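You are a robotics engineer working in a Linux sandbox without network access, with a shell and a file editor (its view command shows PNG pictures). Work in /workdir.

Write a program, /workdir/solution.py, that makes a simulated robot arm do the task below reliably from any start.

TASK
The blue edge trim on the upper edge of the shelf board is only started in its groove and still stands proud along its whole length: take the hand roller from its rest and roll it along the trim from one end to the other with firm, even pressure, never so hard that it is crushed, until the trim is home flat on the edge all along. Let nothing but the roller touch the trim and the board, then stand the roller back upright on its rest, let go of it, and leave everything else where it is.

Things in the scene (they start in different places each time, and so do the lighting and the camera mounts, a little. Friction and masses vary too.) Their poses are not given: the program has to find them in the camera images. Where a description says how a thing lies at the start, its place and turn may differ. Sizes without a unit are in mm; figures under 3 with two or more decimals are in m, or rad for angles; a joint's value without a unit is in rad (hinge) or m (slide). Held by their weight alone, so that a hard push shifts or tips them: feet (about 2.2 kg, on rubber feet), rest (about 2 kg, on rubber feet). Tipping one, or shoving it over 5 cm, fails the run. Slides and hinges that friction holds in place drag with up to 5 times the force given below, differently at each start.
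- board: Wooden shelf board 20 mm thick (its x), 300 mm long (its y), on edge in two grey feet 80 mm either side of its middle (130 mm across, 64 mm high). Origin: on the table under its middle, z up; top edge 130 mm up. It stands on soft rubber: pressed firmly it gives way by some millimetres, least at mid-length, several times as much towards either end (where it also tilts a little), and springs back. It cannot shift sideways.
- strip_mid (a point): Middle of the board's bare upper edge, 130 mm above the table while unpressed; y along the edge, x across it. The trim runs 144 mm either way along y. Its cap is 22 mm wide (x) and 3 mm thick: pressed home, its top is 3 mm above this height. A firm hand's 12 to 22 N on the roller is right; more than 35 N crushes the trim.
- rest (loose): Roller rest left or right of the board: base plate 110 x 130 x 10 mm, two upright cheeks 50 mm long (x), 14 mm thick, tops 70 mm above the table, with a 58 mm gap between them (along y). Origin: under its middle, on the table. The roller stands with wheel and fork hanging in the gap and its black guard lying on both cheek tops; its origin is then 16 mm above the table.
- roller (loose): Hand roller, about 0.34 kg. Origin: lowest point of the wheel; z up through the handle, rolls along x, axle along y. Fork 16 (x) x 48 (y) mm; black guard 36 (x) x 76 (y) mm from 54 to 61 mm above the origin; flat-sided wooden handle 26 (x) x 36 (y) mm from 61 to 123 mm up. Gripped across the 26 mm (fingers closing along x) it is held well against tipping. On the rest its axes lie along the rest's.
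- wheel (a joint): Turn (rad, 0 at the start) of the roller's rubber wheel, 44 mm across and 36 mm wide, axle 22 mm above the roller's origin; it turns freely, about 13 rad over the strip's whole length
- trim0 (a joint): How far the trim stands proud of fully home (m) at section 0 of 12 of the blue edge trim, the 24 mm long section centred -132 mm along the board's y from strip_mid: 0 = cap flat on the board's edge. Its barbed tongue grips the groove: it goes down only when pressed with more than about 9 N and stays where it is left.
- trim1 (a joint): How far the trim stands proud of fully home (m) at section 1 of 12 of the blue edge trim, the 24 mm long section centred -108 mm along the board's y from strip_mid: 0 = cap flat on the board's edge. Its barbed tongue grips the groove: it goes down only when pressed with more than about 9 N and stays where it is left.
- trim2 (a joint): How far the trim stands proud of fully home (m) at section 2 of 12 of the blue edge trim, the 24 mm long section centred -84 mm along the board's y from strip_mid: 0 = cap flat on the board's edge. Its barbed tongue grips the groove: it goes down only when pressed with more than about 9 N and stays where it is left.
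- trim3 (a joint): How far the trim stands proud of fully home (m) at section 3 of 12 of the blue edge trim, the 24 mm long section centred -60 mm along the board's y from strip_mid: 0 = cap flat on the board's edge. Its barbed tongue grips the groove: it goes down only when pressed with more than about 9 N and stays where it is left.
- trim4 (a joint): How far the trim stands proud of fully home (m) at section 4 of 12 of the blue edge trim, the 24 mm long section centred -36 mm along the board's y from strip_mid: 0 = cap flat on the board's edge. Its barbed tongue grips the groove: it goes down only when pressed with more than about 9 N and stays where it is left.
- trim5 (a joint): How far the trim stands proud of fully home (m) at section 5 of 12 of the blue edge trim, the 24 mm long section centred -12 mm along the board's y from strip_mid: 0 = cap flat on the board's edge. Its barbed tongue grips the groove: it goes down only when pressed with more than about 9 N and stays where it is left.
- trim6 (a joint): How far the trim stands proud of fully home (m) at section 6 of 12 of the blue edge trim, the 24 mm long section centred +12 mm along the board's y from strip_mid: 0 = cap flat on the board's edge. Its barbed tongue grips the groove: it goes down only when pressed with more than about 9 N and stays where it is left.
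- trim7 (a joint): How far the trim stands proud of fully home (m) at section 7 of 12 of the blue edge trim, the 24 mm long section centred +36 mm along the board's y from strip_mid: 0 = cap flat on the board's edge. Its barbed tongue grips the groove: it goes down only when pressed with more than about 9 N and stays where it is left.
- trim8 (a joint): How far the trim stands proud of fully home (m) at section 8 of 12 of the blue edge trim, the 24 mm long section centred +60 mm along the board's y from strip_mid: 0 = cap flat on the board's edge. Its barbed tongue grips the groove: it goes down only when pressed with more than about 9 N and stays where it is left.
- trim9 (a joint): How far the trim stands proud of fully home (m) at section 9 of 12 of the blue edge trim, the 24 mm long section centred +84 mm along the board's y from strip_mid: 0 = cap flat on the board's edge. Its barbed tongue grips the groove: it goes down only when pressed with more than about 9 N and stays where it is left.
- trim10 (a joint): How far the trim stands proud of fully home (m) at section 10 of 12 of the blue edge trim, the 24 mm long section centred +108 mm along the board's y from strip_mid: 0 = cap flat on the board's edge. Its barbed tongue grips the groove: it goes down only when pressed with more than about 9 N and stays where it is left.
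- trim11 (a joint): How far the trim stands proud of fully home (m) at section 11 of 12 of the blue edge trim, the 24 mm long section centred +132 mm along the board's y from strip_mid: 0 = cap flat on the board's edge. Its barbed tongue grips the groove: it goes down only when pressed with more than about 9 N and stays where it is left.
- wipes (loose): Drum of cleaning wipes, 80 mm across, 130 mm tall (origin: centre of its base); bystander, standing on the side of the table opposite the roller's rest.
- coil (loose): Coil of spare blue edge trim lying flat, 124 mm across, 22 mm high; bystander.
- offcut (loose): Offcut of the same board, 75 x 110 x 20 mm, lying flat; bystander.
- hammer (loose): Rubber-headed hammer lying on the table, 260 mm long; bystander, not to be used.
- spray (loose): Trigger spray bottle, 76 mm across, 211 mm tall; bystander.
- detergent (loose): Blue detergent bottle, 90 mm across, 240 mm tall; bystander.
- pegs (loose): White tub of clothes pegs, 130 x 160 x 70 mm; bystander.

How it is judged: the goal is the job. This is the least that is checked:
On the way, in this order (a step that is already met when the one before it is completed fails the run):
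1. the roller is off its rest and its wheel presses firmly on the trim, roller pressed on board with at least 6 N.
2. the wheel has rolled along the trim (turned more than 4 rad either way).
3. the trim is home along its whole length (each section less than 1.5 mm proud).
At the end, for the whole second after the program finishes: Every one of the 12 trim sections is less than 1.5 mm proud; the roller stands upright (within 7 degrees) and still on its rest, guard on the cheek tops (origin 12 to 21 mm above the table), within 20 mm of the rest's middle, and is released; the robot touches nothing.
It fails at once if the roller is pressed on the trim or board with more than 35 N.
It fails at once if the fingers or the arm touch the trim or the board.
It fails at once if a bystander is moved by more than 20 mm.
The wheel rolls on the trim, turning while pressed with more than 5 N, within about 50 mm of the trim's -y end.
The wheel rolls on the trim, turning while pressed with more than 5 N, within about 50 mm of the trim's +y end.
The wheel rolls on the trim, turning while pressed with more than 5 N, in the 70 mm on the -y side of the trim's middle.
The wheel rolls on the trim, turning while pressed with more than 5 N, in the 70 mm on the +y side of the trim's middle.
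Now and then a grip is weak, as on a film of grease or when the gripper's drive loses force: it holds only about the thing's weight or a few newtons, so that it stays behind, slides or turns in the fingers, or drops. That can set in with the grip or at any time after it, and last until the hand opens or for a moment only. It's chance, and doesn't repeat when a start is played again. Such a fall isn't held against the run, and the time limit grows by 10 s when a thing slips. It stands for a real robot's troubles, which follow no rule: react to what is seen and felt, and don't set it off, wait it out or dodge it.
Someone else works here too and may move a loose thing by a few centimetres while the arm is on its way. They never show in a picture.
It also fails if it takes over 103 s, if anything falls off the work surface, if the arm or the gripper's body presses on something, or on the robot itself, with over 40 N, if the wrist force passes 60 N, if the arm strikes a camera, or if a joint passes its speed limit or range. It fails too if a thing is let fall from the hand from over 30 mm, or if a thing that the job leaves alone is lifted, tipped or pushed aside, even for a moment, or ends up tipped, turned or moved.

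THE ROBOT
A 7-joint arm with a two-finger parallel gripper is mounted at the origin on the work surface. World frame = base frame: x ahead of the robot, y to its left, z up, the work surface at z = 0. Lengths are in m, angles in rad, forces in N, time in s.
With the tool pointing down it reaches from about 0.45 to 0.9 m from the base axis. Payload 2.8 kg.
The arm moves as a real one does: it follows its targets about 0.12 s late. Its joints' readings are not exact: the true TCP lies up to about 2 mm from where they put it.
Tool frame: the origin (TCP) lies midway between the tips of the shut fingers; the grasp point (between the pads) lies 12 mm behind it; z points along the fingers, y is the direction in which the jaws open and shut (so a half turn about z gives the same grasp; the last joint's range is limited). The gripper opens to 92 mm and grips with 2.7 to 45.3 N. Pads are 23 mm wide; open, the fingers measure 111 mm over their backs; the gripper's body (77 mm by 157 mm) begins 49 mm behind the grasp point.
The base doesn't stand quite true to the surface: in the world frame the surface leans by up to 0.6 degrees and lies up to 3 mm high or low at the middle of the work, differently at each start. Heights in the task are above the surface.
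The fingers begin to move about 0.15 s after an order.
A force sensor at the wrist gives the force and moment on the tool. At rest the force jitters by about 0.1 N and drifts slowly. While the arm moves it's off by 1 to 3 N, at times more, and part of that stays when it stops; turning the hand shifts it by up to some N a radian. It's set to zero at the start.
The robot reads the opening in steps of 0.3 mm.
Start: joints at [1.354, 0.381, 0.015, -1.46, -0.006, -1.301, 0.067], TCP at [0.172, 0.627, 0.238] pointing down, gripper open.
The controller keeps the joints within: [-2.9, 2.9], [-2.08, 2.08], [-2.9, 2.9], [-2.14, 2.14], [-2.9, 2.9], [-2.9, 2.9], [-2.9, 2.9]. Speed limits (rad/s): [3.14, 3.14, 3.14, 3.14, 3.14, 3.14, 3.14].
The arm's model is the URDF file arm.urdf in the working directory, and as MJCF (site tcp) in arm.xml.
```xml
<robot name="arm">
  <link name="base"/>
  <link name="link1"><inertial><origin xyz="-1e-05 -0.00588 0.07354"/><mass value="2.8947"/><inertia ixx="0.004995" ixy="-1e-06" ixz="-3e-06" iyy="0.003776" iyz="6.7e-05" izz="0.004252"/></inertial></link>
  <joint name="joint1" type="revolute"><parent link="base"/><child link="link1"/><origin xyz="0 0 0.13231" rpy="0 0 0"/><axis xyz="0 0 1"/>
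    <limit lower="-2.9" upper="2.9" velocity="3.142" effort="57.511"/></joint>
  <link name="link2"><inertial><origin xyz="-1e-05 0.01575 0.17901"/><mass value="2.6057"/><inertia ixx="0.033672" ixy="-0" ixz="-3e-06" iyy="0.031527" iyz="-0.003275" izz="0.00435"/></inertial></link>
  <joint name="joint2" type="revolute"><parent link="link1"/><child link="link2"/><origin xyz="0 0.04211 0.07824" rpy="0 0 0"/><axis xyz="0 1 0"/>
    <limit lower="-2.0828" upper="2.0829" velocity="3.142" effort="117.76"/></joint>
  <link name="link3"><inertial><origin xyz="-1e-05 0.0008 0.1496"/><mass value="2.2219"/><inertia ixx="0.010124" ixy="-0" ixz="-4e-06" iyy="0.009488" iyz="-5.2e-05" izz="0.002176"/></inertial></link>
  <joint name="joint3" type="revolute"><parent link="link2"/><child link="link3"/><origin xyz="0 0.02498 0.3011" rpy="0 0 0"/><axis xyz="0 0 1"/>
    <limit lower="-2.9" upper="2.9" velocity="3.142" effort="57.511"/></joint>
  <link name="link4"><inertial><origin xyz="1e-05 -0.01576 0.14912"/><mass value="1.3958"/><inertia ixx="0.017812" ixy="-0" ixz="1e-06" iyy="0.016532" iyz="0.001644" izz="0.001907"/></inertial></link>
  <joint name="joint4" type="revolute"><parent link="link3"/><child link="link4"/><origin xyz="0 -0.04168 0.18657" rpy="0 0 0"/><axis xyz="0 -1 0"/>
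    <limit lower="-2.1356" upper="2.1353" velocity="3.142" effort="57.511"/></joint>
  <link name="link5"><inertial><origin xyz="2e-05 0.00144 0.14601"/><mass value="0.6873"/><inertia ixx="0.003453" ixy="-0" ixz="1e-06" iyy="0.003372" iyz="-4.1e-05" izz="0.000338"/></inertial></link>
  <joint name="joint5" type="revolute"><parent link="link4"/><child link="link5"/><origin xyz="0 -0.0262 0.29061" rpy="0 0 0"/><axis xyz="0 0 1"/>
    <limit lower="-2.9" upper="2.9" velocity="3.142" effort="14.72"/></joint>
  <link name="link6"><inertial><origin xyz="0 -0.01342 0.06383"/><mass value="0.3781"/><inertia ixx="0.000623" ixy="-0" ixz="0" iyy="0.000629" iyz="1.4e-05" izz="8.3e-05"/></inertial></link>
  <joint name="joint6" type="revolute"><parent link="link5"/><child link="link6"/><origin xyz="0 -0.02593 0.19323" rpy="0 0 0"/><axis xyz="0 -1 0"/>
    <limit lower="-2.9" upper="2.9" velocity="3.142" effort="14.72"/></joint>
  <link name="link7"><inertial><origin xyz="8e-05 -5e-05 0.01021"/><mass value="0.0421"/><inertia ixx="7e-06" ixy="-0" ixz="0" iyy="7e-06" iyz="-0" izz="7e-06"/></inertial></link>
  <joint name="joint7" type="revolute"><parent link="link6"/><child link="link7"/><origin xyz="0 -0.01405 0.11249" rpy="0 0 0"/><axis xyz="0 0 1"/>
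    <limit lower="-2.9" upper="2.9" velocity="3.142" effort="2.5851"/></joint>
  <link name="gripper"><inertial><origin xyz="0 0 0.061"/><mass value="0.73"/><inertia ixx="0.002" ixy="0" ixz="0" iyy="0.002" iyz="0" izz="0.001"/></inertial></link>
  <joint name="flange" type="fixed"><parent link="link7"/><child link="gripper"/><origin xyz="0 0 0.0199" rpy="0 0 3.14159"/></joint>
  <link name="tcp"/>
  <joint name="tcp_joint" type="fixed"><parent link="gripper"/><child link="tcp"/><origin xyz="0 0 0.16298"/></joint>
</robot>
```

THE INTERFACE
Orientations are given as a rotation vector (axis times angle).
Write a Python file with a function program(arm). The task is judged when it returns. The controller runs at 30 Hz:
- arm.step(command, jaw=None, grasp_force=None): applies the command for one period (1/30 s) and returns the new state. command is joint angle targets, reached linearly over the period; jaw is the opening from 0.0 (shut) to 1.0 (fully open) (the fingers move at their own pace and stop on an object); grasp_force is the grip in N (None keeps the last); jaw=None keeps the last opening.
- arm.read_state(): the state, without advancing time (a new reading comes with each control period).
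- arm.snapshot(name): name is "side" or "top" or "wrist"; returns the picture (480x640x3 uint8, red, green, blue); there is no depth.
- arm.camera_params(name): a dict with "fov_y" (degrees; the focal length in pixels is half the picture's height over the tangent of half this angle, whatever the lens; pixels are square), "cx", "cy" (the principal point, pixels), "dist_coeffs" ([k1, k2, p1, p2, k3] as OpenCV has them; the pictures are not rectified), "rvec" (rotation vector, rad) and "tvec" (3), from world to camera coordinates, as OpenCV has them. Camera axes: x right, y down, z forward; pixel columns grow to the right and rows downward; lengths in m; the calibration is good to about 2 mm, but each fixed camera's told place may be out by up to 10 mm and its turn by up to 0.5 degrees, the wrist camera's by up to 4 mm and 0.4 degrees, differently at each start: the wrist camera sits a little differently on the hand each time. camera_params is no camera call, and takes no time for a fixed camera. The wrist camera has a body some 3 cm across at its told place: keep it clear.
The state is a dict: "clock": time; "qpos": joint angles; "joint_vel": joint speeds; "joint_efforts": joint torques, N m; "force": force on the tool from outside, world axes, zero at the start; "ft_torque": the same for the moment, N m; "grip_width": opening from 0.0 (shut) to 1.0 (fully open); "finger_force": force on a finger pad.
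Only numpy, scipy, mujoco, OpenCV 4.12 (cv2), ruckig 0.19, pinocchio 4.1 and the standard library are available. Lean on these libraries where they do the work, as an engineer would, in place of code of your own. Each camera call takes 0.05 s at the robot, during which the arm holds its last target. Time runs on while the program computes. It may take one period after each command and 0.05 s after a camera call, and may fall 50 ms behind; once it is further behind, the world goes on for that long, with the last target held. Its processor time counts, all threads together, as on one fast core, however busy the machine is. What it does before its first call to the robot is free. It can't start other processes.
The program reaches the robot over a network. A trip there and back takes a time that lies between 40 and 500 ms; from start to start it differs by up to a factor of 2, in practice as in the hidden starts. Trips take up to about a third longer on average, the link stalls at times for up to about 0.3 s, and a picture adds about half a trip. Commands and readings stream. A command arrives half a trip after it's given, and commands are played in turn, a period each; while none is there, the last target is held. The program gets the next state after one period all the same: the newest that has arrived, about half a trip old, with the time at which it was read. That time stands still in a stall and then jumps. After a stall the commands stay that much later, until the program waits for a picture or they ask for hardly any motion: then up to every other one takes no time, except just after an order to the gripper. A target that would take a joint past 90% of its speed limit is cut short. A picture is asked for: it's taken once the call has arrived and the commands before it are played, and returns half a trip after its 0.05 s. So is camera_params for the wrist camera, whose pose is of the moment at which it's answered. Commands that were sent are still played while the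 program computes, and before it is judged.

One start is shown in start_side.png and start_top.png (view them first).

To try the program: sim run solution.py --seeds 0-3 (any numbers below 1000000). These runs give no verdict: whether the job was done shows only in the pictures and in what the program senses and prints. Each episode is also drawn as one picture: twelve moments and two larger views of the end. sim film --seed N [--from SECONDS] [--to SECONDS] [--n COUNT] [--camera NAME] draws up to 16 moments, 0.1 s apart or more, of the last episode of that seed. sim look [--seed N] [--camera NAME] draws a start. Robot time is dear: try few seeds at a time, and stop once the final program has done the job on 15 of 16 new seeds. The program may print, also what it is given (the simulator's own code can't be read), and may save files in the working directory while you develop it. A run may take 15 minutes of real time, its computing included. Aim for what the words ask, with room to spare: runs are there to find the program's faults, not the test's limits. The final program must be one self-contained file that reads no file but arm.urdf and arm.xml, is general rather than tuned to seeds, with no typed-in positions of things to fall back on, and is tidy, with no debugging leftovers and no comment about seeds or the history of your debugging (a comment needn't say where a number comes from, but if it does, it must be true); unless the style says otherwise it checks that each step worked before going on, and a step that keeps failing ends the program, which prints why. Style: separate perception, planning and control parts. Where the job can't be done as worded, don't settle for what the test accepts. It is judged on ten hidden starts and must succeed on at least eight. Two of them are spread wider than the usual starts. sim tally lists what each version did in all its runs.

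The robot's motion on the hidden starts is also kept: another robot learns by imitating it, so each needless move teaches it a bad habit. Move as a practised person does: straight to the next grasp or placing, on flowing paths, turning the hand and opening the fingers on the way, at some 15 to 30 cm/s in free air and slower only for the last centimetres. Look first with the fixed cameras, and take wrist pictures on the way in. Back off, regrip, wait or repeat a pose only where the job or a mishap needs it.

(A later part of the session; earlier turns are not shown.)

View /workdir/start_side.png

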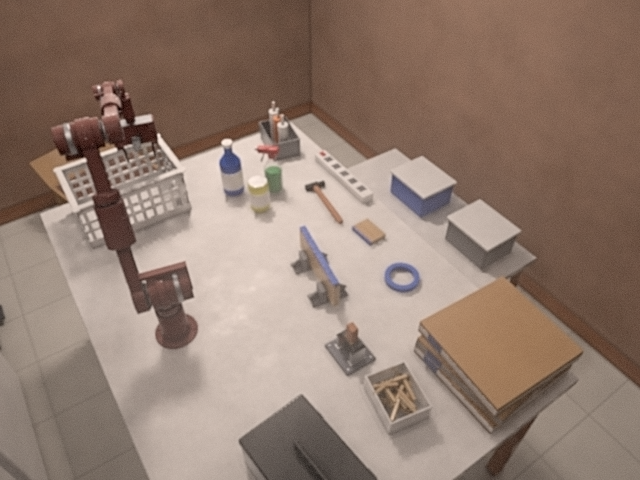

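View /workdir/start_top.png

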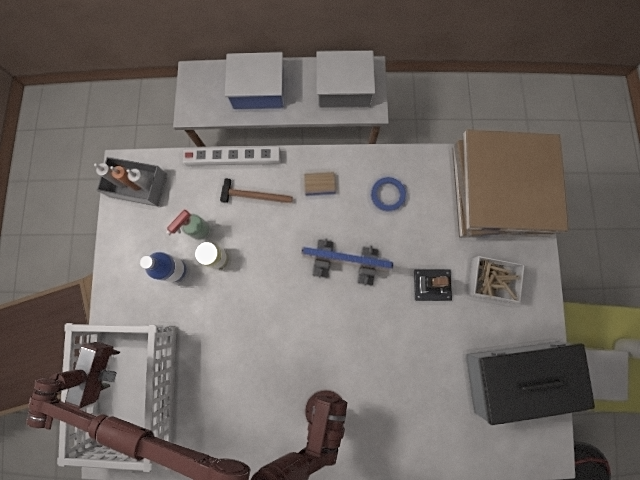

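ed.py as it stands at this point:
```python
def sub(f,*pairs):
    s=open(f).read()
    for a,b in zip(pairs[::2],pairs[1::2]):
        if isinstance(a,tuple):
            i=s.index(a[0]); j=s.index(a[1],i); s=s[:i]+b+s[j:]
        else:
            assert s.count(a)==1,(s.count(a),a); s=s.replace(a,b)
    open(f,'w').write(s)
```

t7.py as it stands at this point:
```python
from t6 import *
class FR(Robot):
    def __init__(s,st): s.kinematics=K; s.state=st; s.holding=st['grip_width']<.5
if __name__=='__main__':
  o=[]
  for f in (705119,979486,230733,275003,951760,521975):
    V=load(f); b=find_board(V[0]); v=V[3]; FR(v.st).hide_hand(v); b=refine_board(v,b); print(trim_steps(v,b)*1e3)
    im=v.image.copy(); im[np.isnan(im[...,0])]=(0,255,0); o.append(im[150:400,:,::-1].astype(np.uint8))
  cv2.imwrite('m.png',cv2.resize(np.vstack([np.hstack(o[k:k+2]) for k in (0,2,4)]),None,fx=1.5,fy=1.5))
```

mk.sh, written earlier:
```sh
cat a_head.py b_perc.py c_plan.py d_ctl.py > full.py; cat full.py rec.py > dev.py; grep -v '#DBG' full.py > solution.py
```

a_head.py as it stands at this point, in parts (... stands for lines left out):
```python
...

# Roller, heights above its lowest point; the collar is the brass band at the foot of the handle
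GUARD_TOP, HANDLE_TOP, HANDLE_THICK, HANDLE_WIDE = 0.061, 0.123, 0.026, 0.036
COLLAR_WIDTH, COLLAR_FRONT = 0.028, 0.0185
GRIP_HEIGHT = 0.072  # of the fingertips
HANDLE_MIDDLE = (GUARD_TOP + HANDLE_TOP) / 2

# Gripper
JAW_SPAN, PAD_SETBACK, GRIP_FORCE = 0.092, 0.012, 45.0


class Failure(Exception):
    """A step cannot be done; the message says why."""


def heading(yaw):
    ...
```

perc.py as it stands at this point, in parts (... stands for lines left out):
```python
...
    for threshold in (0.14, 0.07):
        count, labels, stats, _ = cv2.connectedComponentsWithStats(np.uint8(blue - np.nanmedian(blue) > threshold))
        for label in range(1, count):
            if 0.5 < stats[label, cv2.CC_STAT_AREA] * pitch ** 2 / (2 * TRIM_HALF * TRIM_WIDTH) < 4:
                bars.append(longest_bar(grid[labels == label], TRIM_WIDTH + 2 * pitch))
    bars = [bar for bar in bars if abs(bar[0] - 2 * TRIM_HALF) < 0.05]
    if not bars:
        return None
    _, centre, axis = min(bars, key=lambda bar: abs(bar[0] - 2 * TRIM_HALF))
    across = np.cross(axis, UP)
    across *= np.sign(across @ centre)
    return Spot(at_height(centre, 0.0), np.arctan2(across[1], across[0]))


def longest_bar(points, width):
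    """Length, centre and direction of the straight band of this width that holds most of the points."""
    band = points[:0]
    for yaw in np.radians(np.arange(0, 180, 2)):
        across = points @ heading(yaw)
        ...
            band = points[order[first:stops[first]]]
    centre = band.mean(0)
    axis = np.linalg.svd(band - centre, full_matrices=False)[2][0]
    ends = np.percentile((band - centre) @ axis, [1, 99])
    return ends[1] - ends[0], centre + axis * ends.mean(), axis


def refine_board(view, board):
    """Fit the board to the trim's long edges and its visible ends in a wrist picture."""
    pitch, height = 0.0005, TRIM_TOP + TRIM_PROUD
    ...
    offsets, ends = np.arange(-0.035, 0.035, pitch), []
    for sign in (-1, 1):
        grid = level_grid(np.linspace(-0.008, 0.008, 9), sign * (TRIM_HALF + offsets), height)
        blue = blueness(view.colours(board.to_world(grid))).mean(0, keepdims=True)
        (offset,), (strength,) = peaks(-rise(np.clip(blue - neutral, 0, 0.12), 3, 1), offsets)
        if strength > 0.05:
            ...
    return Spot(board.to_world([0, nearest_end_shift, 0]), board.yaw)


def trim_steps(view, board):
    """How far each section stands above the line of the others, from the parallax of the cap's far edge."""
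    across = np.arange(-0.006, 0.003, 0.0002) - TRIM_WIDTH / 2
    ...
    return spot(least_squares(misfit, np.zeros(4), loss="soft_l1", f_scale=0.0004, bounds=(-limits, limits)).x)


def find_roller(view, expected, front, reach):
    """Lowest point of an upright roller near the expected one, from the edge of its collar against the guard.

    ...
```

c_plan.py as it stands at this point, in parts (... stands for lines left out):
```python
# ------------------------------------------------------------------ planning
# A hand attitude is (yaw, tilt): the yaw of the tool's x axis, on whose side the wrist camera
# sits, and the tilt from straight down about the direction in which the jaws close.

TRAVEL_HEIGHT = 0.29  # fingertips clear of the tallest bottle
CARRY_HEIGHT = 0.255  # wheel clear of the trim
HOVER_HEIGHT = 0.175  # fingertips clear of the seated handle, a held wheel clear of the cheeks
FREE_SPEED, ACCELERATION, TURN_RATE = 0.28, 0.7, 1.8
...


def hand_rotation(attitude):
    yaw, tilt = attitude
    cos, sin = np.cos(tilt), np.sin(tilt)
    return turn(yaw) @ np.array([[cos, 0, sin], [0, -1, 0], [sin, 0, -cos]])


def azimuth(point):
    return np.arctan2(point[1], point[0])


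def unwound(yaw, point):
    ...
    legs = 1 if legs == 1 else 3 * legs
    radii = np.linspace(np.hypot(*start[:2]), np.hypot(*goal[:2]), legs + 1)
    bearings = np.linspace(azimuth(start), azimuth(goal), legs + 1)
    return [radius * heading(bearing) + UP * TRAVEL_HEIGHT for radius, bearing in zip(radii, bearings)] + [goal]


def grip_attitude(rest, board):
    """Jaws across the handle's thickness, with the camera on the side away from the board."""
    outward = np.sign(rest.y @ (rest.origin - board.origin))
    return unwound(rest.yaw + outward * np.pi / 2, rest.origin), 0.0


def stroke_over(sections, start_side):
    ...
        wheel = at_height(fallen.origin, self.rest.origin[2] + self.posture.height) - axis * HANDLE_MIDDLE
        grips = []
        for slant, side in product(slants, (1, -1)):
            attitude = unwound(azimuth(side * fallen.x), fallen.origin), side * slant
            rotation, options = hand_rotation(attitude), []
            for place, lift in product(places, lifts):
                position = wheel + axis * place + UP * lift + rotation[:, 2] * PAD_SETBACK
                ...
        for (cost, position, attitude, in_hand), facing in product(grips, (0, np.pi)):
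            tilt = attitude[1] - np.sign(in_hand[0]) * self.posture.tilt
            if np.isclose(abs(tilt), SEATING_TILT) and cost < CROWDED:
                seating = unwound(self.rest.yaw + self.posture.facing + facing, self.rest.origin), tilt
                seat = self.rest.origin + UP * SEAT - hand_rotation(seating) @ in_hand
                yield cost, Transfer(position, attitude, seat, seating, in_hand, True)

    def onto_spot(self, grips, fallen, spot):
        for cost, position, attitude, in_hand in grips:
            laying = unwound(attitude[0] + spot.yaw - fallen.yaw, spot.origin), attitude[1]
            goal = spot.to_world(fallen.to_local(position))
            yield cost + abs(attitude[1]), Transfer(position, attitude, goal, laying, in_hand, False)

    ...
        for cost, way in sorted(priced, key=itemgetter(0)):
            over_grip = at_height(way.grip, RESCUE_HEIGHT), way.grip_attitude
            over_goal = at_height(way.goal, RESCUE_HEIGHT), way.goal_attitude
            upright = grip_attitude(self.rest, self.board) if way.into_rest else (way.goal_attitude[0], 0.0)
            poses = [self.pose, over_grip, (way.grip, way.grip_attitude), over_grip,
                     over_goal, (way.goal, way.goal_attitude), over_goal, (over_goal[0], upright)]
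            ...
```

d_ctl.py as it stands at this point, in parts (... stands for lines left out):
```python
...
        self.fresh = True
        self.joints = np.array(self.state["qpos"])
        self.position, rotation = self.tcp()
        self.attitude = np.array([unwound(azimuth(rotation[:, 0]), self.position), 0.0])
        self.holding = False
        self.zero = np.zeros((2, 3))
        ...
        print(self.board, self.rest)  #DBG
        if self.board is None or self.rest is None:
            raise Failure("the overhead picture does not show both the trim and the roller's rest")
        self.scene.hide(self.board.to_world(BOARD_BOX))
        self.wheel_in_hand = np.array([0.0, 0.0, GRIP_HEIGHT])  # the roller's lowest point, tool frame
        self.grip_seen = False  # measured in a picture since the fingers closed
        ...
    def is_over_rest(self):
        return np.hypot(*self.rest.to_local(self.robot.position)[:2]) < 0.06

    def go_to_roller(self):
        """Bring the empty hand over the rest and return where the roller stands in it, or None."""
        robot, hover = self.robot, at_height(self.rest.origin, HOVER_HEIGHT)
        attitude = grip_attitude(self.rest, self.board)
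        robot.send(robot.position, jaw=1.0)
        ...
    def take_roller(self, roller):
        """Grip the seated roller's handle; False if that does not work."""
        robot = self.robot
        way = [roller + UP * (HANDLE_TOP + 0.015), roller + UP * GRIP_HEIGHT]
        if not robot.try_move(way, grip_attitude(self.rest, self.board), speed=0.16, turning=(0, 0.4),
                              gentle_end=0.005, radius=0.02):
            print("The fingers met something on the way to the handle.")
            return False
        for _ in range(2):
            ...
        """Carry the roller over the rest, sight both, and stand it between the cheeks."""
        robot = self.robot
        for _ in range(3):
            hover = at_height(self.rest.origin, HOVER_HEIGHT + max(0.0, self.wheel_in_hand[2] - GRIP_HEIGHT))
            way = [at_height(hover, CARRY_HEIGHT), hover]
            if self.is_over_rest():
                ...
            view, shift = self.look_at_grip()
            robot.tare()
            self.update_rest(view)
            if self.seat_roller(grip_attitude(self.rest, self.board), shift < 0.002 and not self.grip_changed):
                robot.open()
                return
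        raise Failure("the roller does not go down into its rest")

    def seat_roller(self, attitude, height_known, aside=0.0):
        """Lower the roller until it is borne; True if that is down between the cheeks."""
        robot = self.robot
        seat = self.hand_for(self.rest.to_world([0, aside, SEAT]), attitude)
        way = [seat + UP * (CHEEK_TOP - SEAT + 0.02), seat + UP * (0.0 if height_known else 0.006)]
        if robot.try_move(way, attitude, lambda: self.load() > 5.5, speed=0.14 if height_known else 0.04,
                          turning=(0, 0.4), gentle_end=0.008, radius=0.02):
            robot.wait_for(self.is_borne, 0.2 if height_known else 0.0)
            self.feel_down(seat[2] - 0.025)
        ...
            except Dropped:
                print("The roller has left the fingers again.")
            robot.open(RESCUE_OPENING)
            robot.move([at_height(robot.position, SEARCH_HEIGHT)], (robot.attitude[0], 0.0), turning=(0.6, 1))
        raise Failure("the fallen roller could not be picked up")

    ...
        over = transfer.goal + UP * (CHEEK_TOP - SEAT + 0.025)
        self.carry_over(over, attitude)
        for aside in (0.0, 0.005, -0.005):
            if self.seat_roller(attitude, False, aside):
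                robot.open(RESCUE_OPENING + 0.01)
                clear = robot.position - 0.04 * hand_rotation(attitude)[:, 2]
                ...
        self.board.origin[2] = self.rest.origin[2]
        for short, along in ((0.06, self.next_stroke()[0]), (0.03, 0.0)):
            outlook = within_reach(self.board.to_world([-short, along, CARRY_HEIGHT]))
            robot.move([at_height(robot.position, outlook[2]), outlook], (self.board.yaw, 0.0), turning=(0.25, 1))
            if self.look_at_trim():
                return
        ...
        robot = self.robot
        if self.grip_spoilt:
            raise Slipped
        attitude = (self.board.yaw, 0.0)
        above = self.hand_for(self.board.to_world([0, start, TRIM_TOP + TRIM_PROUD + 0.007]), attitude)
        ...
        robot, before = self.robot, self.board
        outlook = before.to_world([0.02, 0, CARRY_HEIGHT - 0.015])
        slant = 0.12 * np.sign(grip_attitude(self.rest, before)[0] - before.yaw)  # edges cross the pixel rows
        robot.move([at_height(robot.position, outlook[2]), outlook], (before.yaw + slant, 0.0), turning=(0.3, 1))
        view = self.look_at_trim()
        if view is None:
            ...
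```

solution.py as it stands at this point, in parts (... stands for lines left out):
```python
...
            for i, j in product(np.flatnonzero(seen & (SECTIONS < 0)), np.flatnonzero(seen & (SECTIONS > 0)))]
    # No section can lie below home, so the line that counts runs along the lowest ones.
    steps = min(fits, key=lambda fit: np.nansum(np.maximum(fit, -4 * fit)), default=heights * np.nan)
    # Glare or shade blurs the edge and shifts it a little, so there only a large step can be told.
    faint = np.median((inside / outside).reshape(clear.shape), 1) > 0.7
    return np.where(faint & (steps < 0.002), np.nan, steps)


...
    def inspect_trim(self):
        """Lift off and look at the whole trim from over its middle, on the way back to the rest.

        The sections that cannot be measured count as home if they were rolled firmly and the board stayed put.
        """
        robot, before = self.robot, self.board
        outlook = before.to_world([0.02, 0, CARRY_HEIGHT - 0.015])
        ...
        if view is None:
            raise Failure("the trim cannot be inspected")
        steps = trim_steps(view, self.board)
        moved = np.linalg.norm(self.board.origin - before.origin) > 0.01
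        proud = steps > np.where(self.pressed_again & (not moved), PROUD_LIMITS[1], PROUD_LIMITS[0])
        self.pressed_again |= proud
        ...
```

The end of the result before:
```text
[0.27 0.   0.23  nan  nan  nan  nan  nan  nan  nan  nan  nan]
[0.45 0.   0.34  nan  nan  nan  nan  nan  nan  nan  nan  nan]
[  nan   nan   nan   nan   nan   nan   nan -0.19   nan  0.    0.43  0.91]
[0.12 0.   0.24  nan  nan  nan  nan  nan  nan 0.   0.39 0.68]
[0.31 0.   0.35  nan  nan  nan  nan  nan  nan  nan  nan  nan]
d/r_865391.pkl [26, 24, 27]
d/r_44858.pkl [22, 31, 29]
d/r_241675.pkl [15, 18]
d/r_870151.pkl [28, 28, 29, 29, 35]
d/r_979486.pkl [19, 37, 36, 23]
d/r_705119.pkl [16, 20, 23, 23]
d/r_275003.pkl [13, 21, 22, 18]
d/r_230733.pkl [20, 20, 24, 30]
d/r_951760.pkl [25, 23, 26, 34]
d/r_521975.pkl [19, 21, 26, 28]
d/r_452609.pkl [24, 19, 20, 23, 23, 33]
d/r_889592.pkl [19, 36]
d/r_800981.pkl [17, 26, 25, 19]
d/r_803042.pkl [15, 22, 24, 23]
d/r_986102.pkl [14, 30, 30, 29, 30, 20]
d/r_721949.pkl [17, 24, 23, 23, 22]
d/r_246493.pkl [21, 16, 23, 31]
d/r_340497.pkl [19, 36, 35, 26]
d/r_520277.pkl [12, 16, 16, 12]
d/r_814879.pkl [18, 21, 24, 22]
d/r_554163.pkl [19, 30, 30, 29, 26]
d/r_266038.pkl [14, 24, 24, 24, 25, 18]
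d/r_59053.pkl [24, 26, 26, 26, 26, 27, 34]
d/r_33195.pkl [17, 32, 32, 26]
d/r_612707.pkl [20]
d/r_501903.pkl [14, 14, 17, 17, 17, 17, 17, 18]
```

```bash
cd /workdir; python3 - <<'E'
from ed import sub
sub('b_perc.py',"# Glare or shade blurs the edge and shifts it a little, so there only a large step can be told.","# An edge made faint by glare or shade reads somewhat too high.",
"return np.where(faint & (steps < 0.002), np.nan, steps)","return steps - 0.0004 * faint")
sub('d_ctl.py',"np.linalg.norm(self.board.origin - before.origin) > 0.01","abs(before.to_local(self.board.origin)[1]) > 0.008","rolled firmly and the board stayed put.","rolled firmly\n        and the board has not been shifted lengthwise.")
E
sh mk.sh; sim run solution.py --seeds 3000-3015 | grep -v -e drawn -e printed:
```

```text
seed 3000: ran (31.8 s, 0.17 s of it while the program computed)
  peaks (forces smoothed over 0.04 s; joint_speed as a share of its limit): {'wrist_N': 20.16, 'joint_speed': 0.4}
    The trim is home and the roller is back on its rest.
seed 3001: ran (34.23 s, 0.28 s of it while the program computed)
  peaks (forces smoothed over 0.04 s; joint_speed as a share of its limit): {'wrist_N': 18.52, 'joint_speed': 0.47}
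    The grip gave way; renewing it with the roller standing on the trim.
    The trim is home and the roller is back on its rest.
seed 3002: stopped at 4.42 s: the arm or the gripper's body pressed on something with over 40 N (gripper body/arm wrist3 on spray_c2) (4.42 s, 0.16 s of it while the program computed)
  peaks (forces smoothed over 0.04 s; joint_speed as a share of its limit): {'wrist_N': 40.41, 'joint_speed': 0.28}
seed 3003: ran (34.28 s, 0.25 s of it while the program computed)
  peaks (forces smoothed over 0.04 s; joint_speed as a share of its limit): {'wrist_N': 39.01, 'joint_speed': 0.51}
    The fingers met something on the way to the handle.
    The fingers met something on the way to the handle.
    The roller has left the fingers.
    The trim is home and the roller is back on its rest.
seed 3004: ran (31.14 s, 0.2 s of it while the program computed)
  peaks (forces smoothed over 0.04 s; joint_speed as a share of its limit): {'wrist_N': 20.28, 'joint_speed': 0.45}
    The trim is home and the roller is back on its rest.
seed 3005: ran (36.26 s, 0.41 s of it while the program computed)
  peaks (forces smoothed over 0.04 s; joint_speed as a share of its limit): {'wrist_N': 19.14, 'joint_speed': 0.51}; upsets: ['feet was moved 35 mm at 16.2 s']
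    The wheel has lost the trim; looking again.
    The trim is home and the roller is back on its rest.
seed 3006: ran (53.53 s, 0.14 s of it while the program computed)
  peaks (forces smoothed over 0.04 s; joint_speed as a share of its limit): {'wrist_N': 19.87, 'joint_speed': 0.49}; upsets: ['feet was moved 27 mm at 26.0 s']
    The roller has slipped in the fingers; taking a new grip at the rest.
    The trim is home and the roller is back on its rest.
seed 3007: ran (35.85 s, 0.35 s of it while the program computed)
  peaks (forces smoothed over 0.04 s; joint_speed as a share of its limit): {'wrist_N': 19.99, 'joint_speed': 0.45}; upsets: ['feet was moved 22 mm at 15.9 s']
    The wheel has lost the trim; looking again.
    The trim is home and the roller is back on its rest.
seed 3008: ran (32.82 s, 0.37 s of it while the program computed)
  peaks (forces smoothed over 0.04 s; joint_speed as a share of its limit): {'wrist_N': 21.4, 'joint_speed': 0.5}; upsets: ['feet was moved 26 mm at 11.6 s']
    The wheel has lost the trim; looking again.
    The trim is home and the roller is back on its rest.
seed 3009: ran (45.0 s, 0.22 s of it while the program computed)
  peaks (forces smoothed over 0.04 s; joint_speed as a share of its limit): {'wrist_N': 18.48, 'joint_speed': 0.48}; upsets: ['feet was moved 21 mm at 15.1 s']
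    The roller has left the fingers.
    The trim is home and the roller is back on its rest.
seed 3010: ran (29.93 s, 0.37 s of it while the program computed)
  peaks (forces smoothed over 0.04 s; joint_speed as a share of its limit): {'wrist_N': 20.37, 'joint_speed': 0.38}; upsets: ['feet was moved 18 mm at 10.7 s']
    The trim is home and the roller is back on its rest.
seed 3011: ran (40.2 s, 0.33 s of it while the program computed)
  peaks (forces smoothed over 0.04 s; joint_speed as a share of its limit): {'wrist_N': 17.88, 'joint_speed': 0.51}; upsets: ['feet was moved 27 mm at 8.3 s']
    The trim is home and the roller is back on its rest.
seed 3012: ran (27.89 s, 0.09 s of it while the program computed)
  peaks (forces smoothed over 0.04 s; joint_speed as a share of its limit): {'wrist_N': 18.99, 'joint_speed': 0.47}
    The trim is home and the roller is back on its rest.
seed 3013: ran (36.29 s, 0.23 s of it while the program computed)
  peaks (forces smoothed over 0.04 s; joint_speed as a share of its limit): {'wrist_N': 18.41, 'joint_speed': 0.49}
    The roller has left the fingers.
    The grip gave way; renewing it with the roller standing on the trim.
    The trim is home and the roller is back on its rest.
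seed 3014: ran (2.01 s, 0.31 s of it while the program computed)
  peaks (forces smoothed over 0.04 s; joint_speed as a share of its limit): {'wrist_N': 0.14, 'joint_speed': 0.0}
    Stopped: the overhead picture does not show both the trim and the roller's rest.
seed 3015: ran (37.69 s, 0.28 s of it while the program computed)
  peaks (forces smoothed over 0.04 s; joint_speed as a share of its limit): {'wrist_N': 18.0, 'joint_speed': 0.48}; upsets: ['feet was moved 17 mm at 8.2 s']
    The trim is home and the roller is back on its rest.
16 run
```

```bash
cd /workdir; for s in 3002 3003 3014; do sim look --seed $s --camera top;  sim look --seed $s --camera side; done; ls pics/*3002* pics/*3003*; python3 -c "
import cv2,numpy as np,glob
I=[cv2.imread(f'pics/look_{i}.png') for i in range(43,49)] if 0 else [cv2.imread(f) for f in sorted(glob.glob('pics/look_*'),key=lambda f:int(f[10:-4]))[-6:]]
I=[cv2.resize(i[130:340,90:480] if k%2==0 else i[110:320,110:500],None,fx=2.4,fy=2.4,interpolation=cv2.INTER_CUBIC) for k,i in enumerate(I)]
cv2.imwrite('m.png',np.vstack([np.hstack(I[k:k+2]) for k in (0,2,4)]))
cv2.imwrite('z.png',np.vstack([cv2.imread(glob.glob('pics/film*_%d.png'%s)[0])[675:] for s in (3002,3003)]))"
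```

View /workdir/m.png

View /workdir/z.png

```text
picture: /workdir/pics/look_43.png
picture: /workdir/pics/look_44.png
picture: /workdir/pics/look_45.png
picture: /workdir/pics/look_46.png
picture: /workdir/pics/look_47.png
picture: /workdir/pics/look_48.png
pics/film_63_3002.png
pics/film_63_3003.png
```

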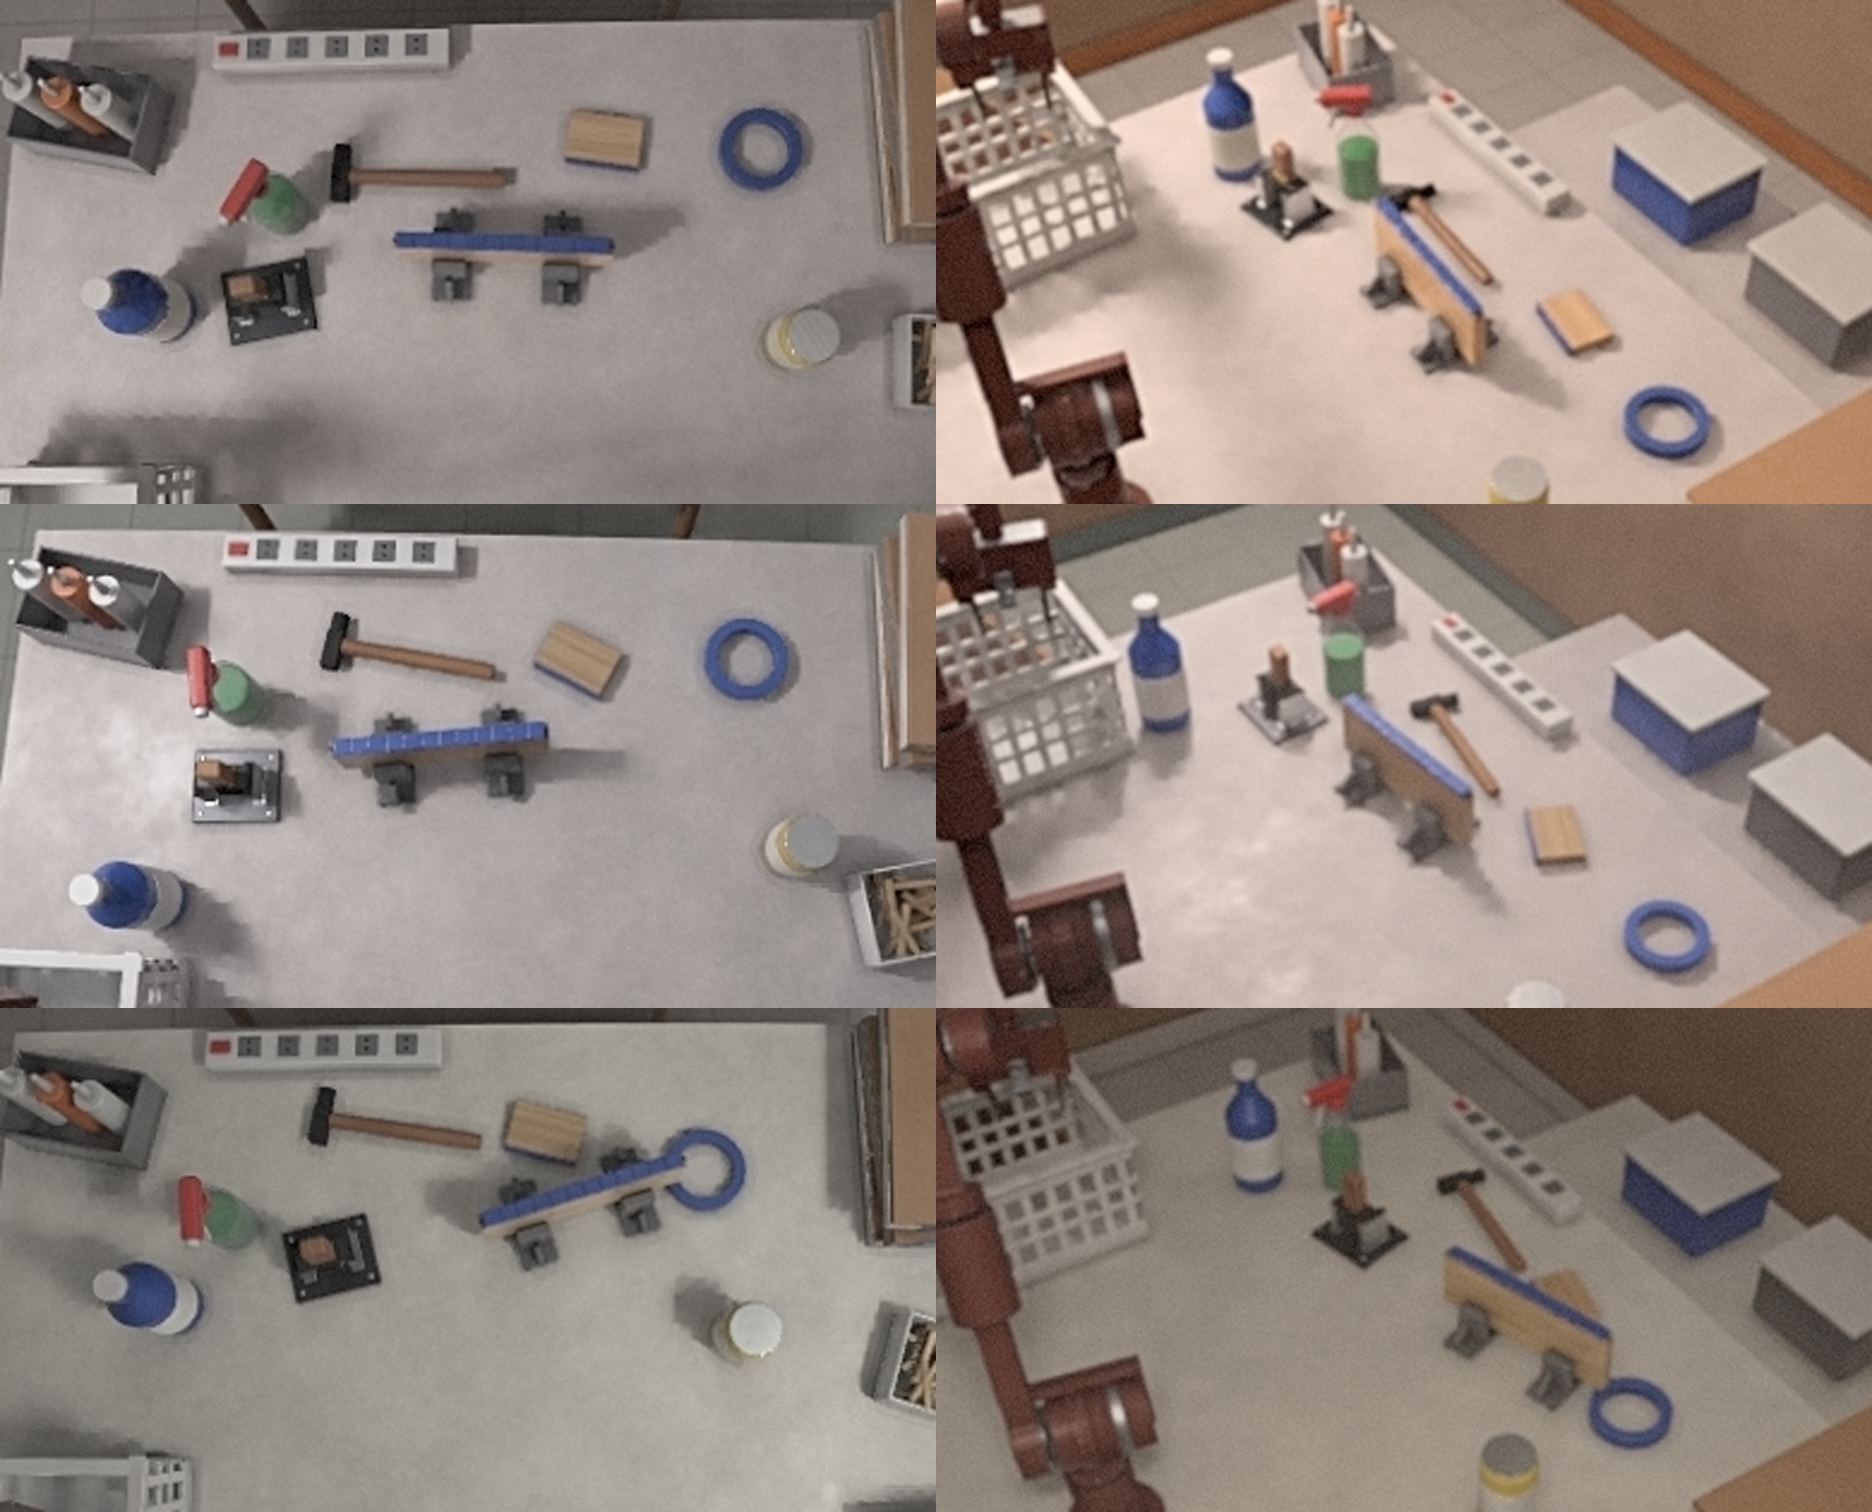

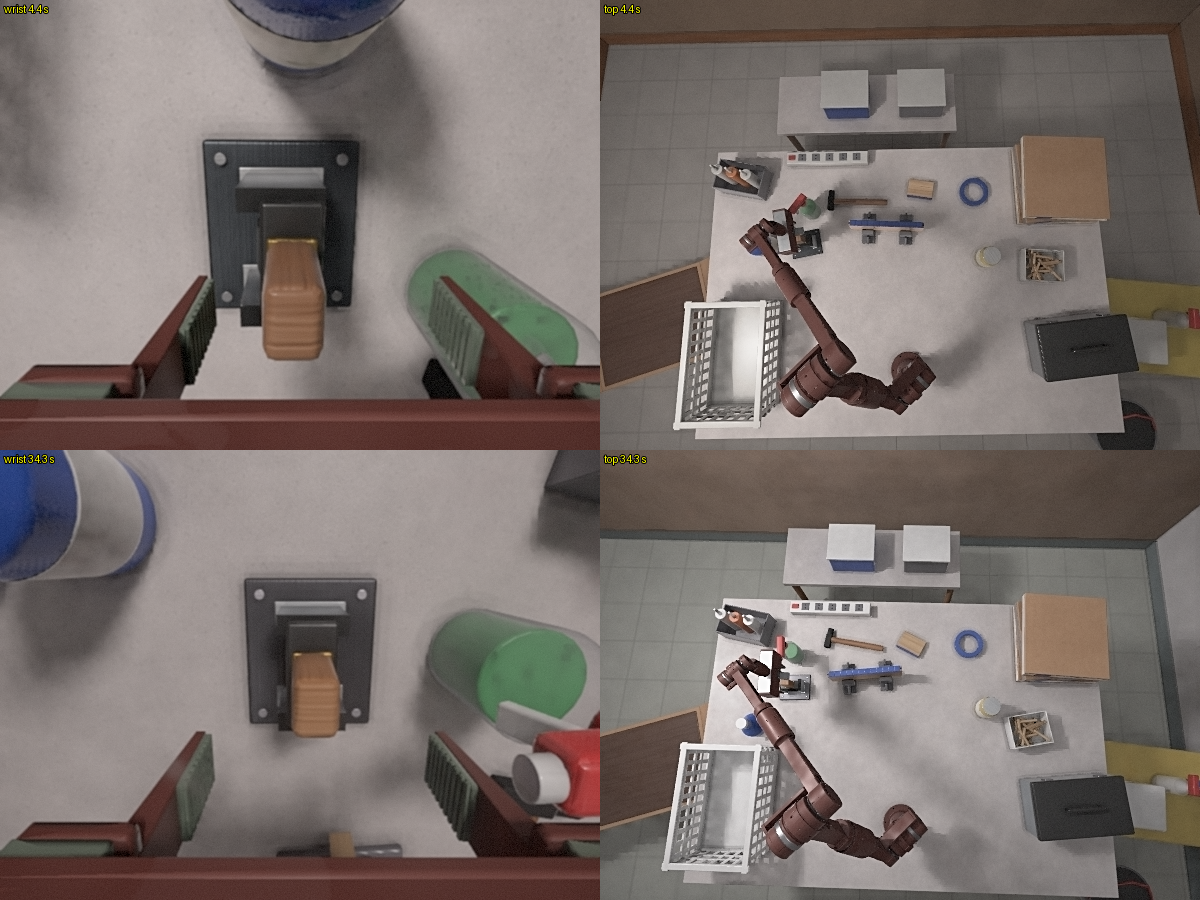

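```bash
cd /workdir; python3 - <<'E'
from ed import sub
sub('a_head.py',"JAW_SPAN, PAD_SETBACK, GRIP_FORCE = 0.092, 0.012, 45.0\n","""JAW_SPAN, PAD_SETBACK, GRIP_FORCE = 0.092, 0.012, 45.0
BODY_HALF, BODY_SETBACK = (0.0385, 0.0785), 0.061

# Spray bottle: height of its red head, and how far the white nozzle sticks out of that
SPRAY_HEAD, NOZZLE = 0.2, 0.012
""")
sub('b_perc.py',
("    bars = [bar for bar","    across = np.cross(axis, UP)"),'''        if bars and max(bar[0] for bar in bars) > 0.85:
            break
    else:
        return None
    _, centre, axis = max(bars, key=itemgetter(0))
''',"TRIM_WIDTH) < 4:","TRIM_WIDTH) < 6:","bars.append(longest_bar(","bars.append(fullest_bar(",
("def longest_bar","    band = points[:0]"),'''def fullest_bar(points, width):
    """The bar of the trim's length that holds most points: the share of its length filled, centre and direction."""
''',
("    ends = np.percentile","def refine_board"),'''    along = np.sort((band - centre) @ axis)
    stops = np.searchsorted(along, along + 2 * TRIM_HALF + 0.006)
    first = (stops - np.arange(len(along))).argmax()
    along = along[first:stops[first]]
    counts, _ = np.histogram(along, 32, (along[0], along[0] + 2 * TRIM_HALF))
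    return np.mean(counts > counts.max() / 4), centre + axis * (along[0] + along[-1]) / 2, axis


''',
("        blue = blueness(view.colours(board.to_world(grid))).mean(0, keep","def trim_steps"),
'''        blue = uniform_filter(blueness(view.colours(board.to_world(grid))).mean(0) - neutral)
        falls = np.flatnonzero((blue[:-10] > 0.04) & (blue[9:-1] >= 0.015) & (blue[10:] < 0.015)) + 10
        if len(falls):
            near = slice(falls[0] - 10, falls[0] + 4)
            ends.append(sign * peaks(-rise(blue, 2, 0)[None, near], offsets[near])[0][0])
    if not ends:
        return None
    # Ends that disagree mean that something blue lies behind one of them.
    shift = np.mean(ends) if np.ptp(ends) < 0.008 else min(ends, key=abs)
    return Spot(board.to_world([0, shift, 0]), board.yaw)


'''.replace("uniform_filter(blueness(view.colours(board.to_world(grid))).mean(0) - neutral)","blueness(view.colours(board.to_world(grid))).mean(0) - neutral"),
"def find_roller(",'''def find_spray_head(view, rest):
    """Points (rest frame) over the spray bottle's head if it is near the rest, from an overhead picture."""
    pitch = 0.002
    rest = refine_rest(view, rest) or rest
    offsets = np.arange(-0.24, 0.24, pitch)
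    grid = level_grid(offsets, offsets, SPRAY_HEAD - rest.origin[2])
    colours = view.colours(rest.to_world(grid))
    red = colours @ [1, -2, 1] / (colours.sum(-1) + 30)
    count, labels = cv2.connectedComponents(np.uint8(red - np.nanmedian(red) > 0.13))
    heads = [np.empty((0, 3))]
    for label in range(1, count):
        points = grid[labels == label]
        if 0.0006 < len(points) * pitch ** 2 < 0.005:
            axis = np.linalg.svd(points - points.mean(0), full_matrices=False)[2][0]
            heads += [points - NOZZLE * axis, points + NOZZLE * axis]
    return np.vstack(heads)


def find_roller(''')
sub('c_plan.py',("# A hand attitude is","\nTRAVEL_HEIGHT"),"""# A hand attitude is (yaw, tilt, lean): the yaw of the tool's x axis, on whose side the wrist camera
# sits, then the turns from straight down about the tool's y axis (along the jaws' travel) and x axis.
""",
("    yaw, tilt = attitude","\n\ndef azimuth"),'''    yaw, tilt, lean = attitude
    return Rotation.from_euler("ZYX", [yaw, -tilt, np.pi + lean]).as_matrix()
''',
"rest.origin), 0.0\n",'''rest.origin), 0.0, 0.0


def room_lacking(overhang):
    """How far (signed, along the rest's x) the gripper's body must keep from the rest's middle to pass these points.

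    The second value is the side on which they are; the first is negative where there is room to spare.
    """
    beside = overhang[np.abs(overhang[:, 1]) < BODY_HALF[0] + 0.012, 0]
    nearest = min(beside, key=abs, default=np.inf)
    return BODY_HALF[1] + 0.008 - abs(nearest), np.sign(nearest)


def pose_at_rest(wheel, rest, board, overhang):
    """Where to have the wheel, and the hand's attitude, to grip or release a roller seated at `wheel`.

    Next to something that overhangs, hand and roller lean away from it, rocking on the guard's edge.
    """
    yaw, _, _ = grip_attitude(rest, board)
    lacking, side = room_lacking(overhang)
    lacking = max(lacking + side * rest.to_local(wheel)[0], 0.0)
    shift = min(lacking, 0.005)
    lean = min((lacking - shift) / (GRIP_HEIGHT + BODY_SETBACK - GUARD_UNDER), 0.3)
    attitude = yaw, 0.0, lean * side * np.sign(heading(yaw + np.pi / 2) @ rest.x)
    guard = wheel + UP * (GUARD_UNDER + GUARD_HALF * lean) - side * shift * rest.x
    return guard + GUARD_UNDER * hand_rotation(attitude)[:, 2], attitude
'''.replace("How far (signed, along the rest's x) the gripper's body must keep from the rest's middle to pass these points.\n\n    The second value is the side on which they are; the first is negative where there is room to spare.\n    ","The room that the gripper's body lacks over the rest's middle, and on which side along the rest's x."),
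"side * slant\n","side * slant, 0.0\n","self.rest.origin), tilt\n","self.rest.origin), tilt, 0.0\n","spot.origin), attitude[1]\n","spot.origin), attitude[1], 0.0\n","(way.goal_attitude[0], 0.0)","(way.goal_attitude[0], 0.0, 0.0)")
sub('a_head.py',"COLLAR_WIDTH, COLLAR","GUARD_UNDER, GUARD_HALF = 0.054, 0.018\nCOLLAR_WIDTH, COLLAR")
s=open('d_ctl.py').read().replace("(self.board.yaw, 0.0)","(self.board.yaw, 0.0, 0.0)").replace("(robot.attitude[0], 0.0)","(robot.attitude[0], 0.0, 0.0)").replace("self.position), 0.0])","self.position), 0.0, 0.0])")
open('d_ctl.py','w').write(s)
sub('d_ctl.py',
"        robot.move([at_height(robot.position, outlook[2]), outlook], (before.yaw + slant, 0.0), turning=(0.3, 1))","        robot.move([at_height(robot.position, outlook[2]), outlook], (before.yaw + slant, 0.0, 0.0), turning=(0.3, 1))",
"        self.scene.hide(self.board","        self.overhang = find_spray_head(self.scene, self.rest)\n        print('lacking', room_lacking(self.overhang))  #DBG\n        self.scene.hide(self.board",
"robot, hover = self.robot, at_height(self.rest.origin, HOVER_HEIGHT)","robot, hover = self.robot, self.hover()",
"hover = at_height(self.rest.origin, HOVER_HEIGHT + max(0.0, self.wheel_in_hand[2] - GRIP_HEIGHT))","hover = self.hover() + UP * max(0.0, self.wheel_in_hand[2] - GRIP_HEIGHT)",
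"    def go_to_roller",'''    def hover(self):
        lacking, side = room_lacking(self.overhang)
        return at_height(self.rest.origin - side * np.clip(lacking, 0, 0.025) * self.rest.x, HOVER_HEIGHT)

    def go_to_roller''',
("        way = [roller + UP * (HANDLE_TOP","            print(\"The fingers met"),'''        wheel, attitude = pose_at_rest(roller, self.rest, self.board, self.overhang)
        grip = wheel - GRIP_HEIGHT * hand_rotation(attitude)[:, 2]
        way = [grip + UP * (HANDLE_TOP - GRIP_HEIGHT + 0.015), grip]
        if not robot.try_move(way, attitude, speed=0.16, turning=(0, 0.35), gentle_end=0.005, radius=0.02):
''',
"""            if self.seat_roller(grip_attitude(self.rest, self.board), shift < 0.002 and not self.grip_changed):
""","""            wheel, attitude = pose_at_rest(self.rest.origin + UP * SEAT, self.rest, self.board, self.overhang)
            if self.seat_roller(wheel, attitude, shift < 0.002 and not self.grip_changed):
""",
"def seat_roller(self, attitude, height_known, aside=0.0):","def seat_roller(self, wheel, attitude, height_known):",
"self.hand_for(self.rest.to_world([0, aside, SEAT]), attitude)","self.hand_for(wheel, attitude)",
"self.seat_roller(attitude, False, aside)","self.seat_roller(self.rest.to_world([0, aside, SEAT]), attitude, False)",
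"turning=(0, 0.4), gentle_end=0.008","turning=(0, 0.3), gentle_end=0.008")
E
sh mk.sh; cat > t13.py <<'E'
from t7 import *
import os,re,time
P=pickle.load(open(glob.glob('d/p0*')[0],'rb'))['top_p']
for s,i in enumerate([1,2,3,4,5,6]+list(range(9,43))+[43,45,47]):
    v=View(cv2.imread(f'pics/look_{i}.png')[...,::-1],P); r=find_rest(v); t=time.time(); h=find_spray_head(v,r);t=time.time()-t
    print(s,find_board(v).origin[:2],len(h)//2,'%.0f'%(room_lacking(h)[0]*1e3),end=' | ' if s%5<4 else '\n')
print(t)
r=Spot(np.array([.5,.3,0]),0.2);b=Spot(np.array([.5,0,0]),0)
for b in (b,Spot(np.array([.5,.6,0]),0)):
  w,a=pose_at_rest(r.origin+UP*SEAT,r,b,np.array([[.066,0,.2]])); R=hand_rotation(a); print(a,r.to_local(w+box_corners((0,),(-.0785,.0785),(-.133,))@R.T)*1e3)
print(hand_rotation((0,.3,0)))
for f in sorted(glob.glob('d/r_*'),key=os.path.getmtime)[2:]:
    V=load(re.search(r'r_(\d+)',f)[1]); b=find_board(V[0]); b.origin[2]=refine_rest(V[1],find_rest(V[0])).origin[2]; o=[]
    for v in V[2:]:
        if abs(v.st['grip_width']*92-26)<1 and K.forward(v.st['qpos'])[0][2]>.22:
            FR(v.st).hide_hand(v); n=refine_board(v,b); o.append(n and (b.to_local(n.origin)[:2]*1e3).round().tolist()); b=n or b
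    print(f,o)
E
python3 t13.py
```

```text
0 [ 0.44 -0.03] 0 -inf | 1 [0.53 0.01] 207 -inf | 2 [ 0.49 -0.08] 307 -inf | 3 [ 0.44 -0.11] 0 -inf | 4 [0.55 0.  ] 466 -inf
5 [0.61 0.04] 0 -inf | 6 [ 0.48 -0.01] 0 -inf | 7 [0.67 0.06] 621 -inf | 8 [0.42 0.06] 0 -inf | 9 [ 0.63 -0.  ] 0 -inf
10 [ 0.61 -0.03] 434 -36 | 11 [ 0.43 -0.11] 0 -inf | 12 [0.61 0.07] 532 -inf | 13 [0.45 0.03] 273 -inf | 14 [ 0.53 -0.  ] 0 -inf
15 [ 0.49 -0.02] 0 -inf | 16 [ 0.44 -0.08] 0 -inf | 17 [ 0.5  -0.16] 0 -inf | 18 [0.59 0.04] 0 -inf | 19 [0.63 0.08] 0 -inf
20 [ 0.54 -0.01] 0 -inf | 21 [ 0.43 -0.06] 0 -inf | 22 [ 0.52 -0.05] 0 -inf | 23 [0.67 0.04] 557 -inf | 24 [ 0.55 -0.08] 177 -inf
25 [ 0.45 -0.1 ] 0 -inf | 26 [0.55 0.06] 0 -inf | 27 [ 0.69 -0.05] 434 -inf | 28 [0.56 0.16] 606 -54 | 29 [ 0.45 -0.01] 508 -inf
30 [ 0.52 -0.03] 0 -inf | 31 [0.6  0.07] 679 -inf | 32 [ 0.48 -0.01] 0 -inf | 33 [0.64 0.06] 619 -inf | 34 [0.51 0.  ] 0 -inf
35 [0.41 0.08] 0 -inf | 36 [ 0.46 -0.04] 0 -inf | 37 [0.64 0.09] 614 -inf | 38 [ 0.54 -0.15] 0 -inf | 39 [ 0.47 -0.09] 0 -inf
40 [0.58 0.08] 566 11 | 41 [0.59 0.16] 435 18 | 42 [ 0.67 -0.04] 623 -inf | 0.04727363586425781
(np.float64(1.7707963267948958), 0.0, np.float64(-0.19620253164556944)) [[-97.39   0.   135.71]
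 [ 56.59  -0.   166.32]]
(np.float64(-1.3707963267948968), 0.0, np.float64(0.19620253164556944)) [[ 56.59  -0.   166.32]
 [-97.39  -0.   135.71]]
[[ 0.96 -0.    0.3 ]
 [ 0.   -1.   -0.  ]
 [ 0.3   0.   -0.96]]
d/r_865391.pkl [[-10.0, -1.0], [2.0, 1.0]]
d/r_44858.pkl [[-12.0, 33.0], [3.0, 0.0]]
d/r_241675.pkl [[-1.0, -10.0]]
d/r_870151.pkl [[-15.0, 0.0], [21.0, -7.0], [1.0, 4.0]]
d/r_979486.pkl [[-3.0, 8.0], [3.0, -4.0]]
d/r_705119.pkl [[0.0, 4.0], [1.0, 4.0]]
d/r_275003.pkl [[-11.0, -3.0], [1.0, 1.0]]
d/r_230733.pkl [[-3.0, 2.0], [0.0, 4.0]]
d/r_951760.pkl [[-4.0, 4.0], [1.0, -1.0]]
d/r_521975.pkl [[6.0, -1.0], [1.0, 4.0]]
d/r_452609.pkl [[-10.0, -7.0], [-13.0, -29.0], [2.0, -1.0]]
d/r_889592.pkl [[11.0, 29.0]]
d/r_800981.pkl [[-5.0, 4.0], [1.0, -3.0]]
d/r_803042.pkl [[-3.0, 15.0], [0.0, 5.0]]
d/r_986102.pkl [[-8.0, -3.0], [-28.0, -4.0], [2.0, 2.0]]
d/r_721949.pkl [[-6.0, -18.0], [-2.0, -17.0], [-0.0, 1.0]]
d/r_246493.pkl [[8.0, -2.0], [0.0, 4.0]]
d/r_340497.pkl [[-14.0, -11.0], [2.0, -3.0]]
d/r_520277.pkl [[-0.0, 8.0], [1.0, 5.0]]
d/r_814879.pkl [[1.0, 15.0], [-0.0, -3.0]]
d/r_554163.pkl [[-2.0, -4.0], [3.0, -2.0]]
d/r_266038.pkl [[21.0, 9.0], [1.0, -2.0]]
d/r_59053.pkl [[13.0, -4.0], None, [-33.0, -16.0], [0.0, 1.0]]
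d/r_33195.pkl [[-1.0, -10.0], [2.0, 4.0]]
d/r_612707.pkl []
d/r_501903.pkl [[14.0, -2.0], [2.0, 3.0], [-0.0, 2.0], [-0.0, -2.0], [0.0, -0.0], [-0.0, 0.0]]
```

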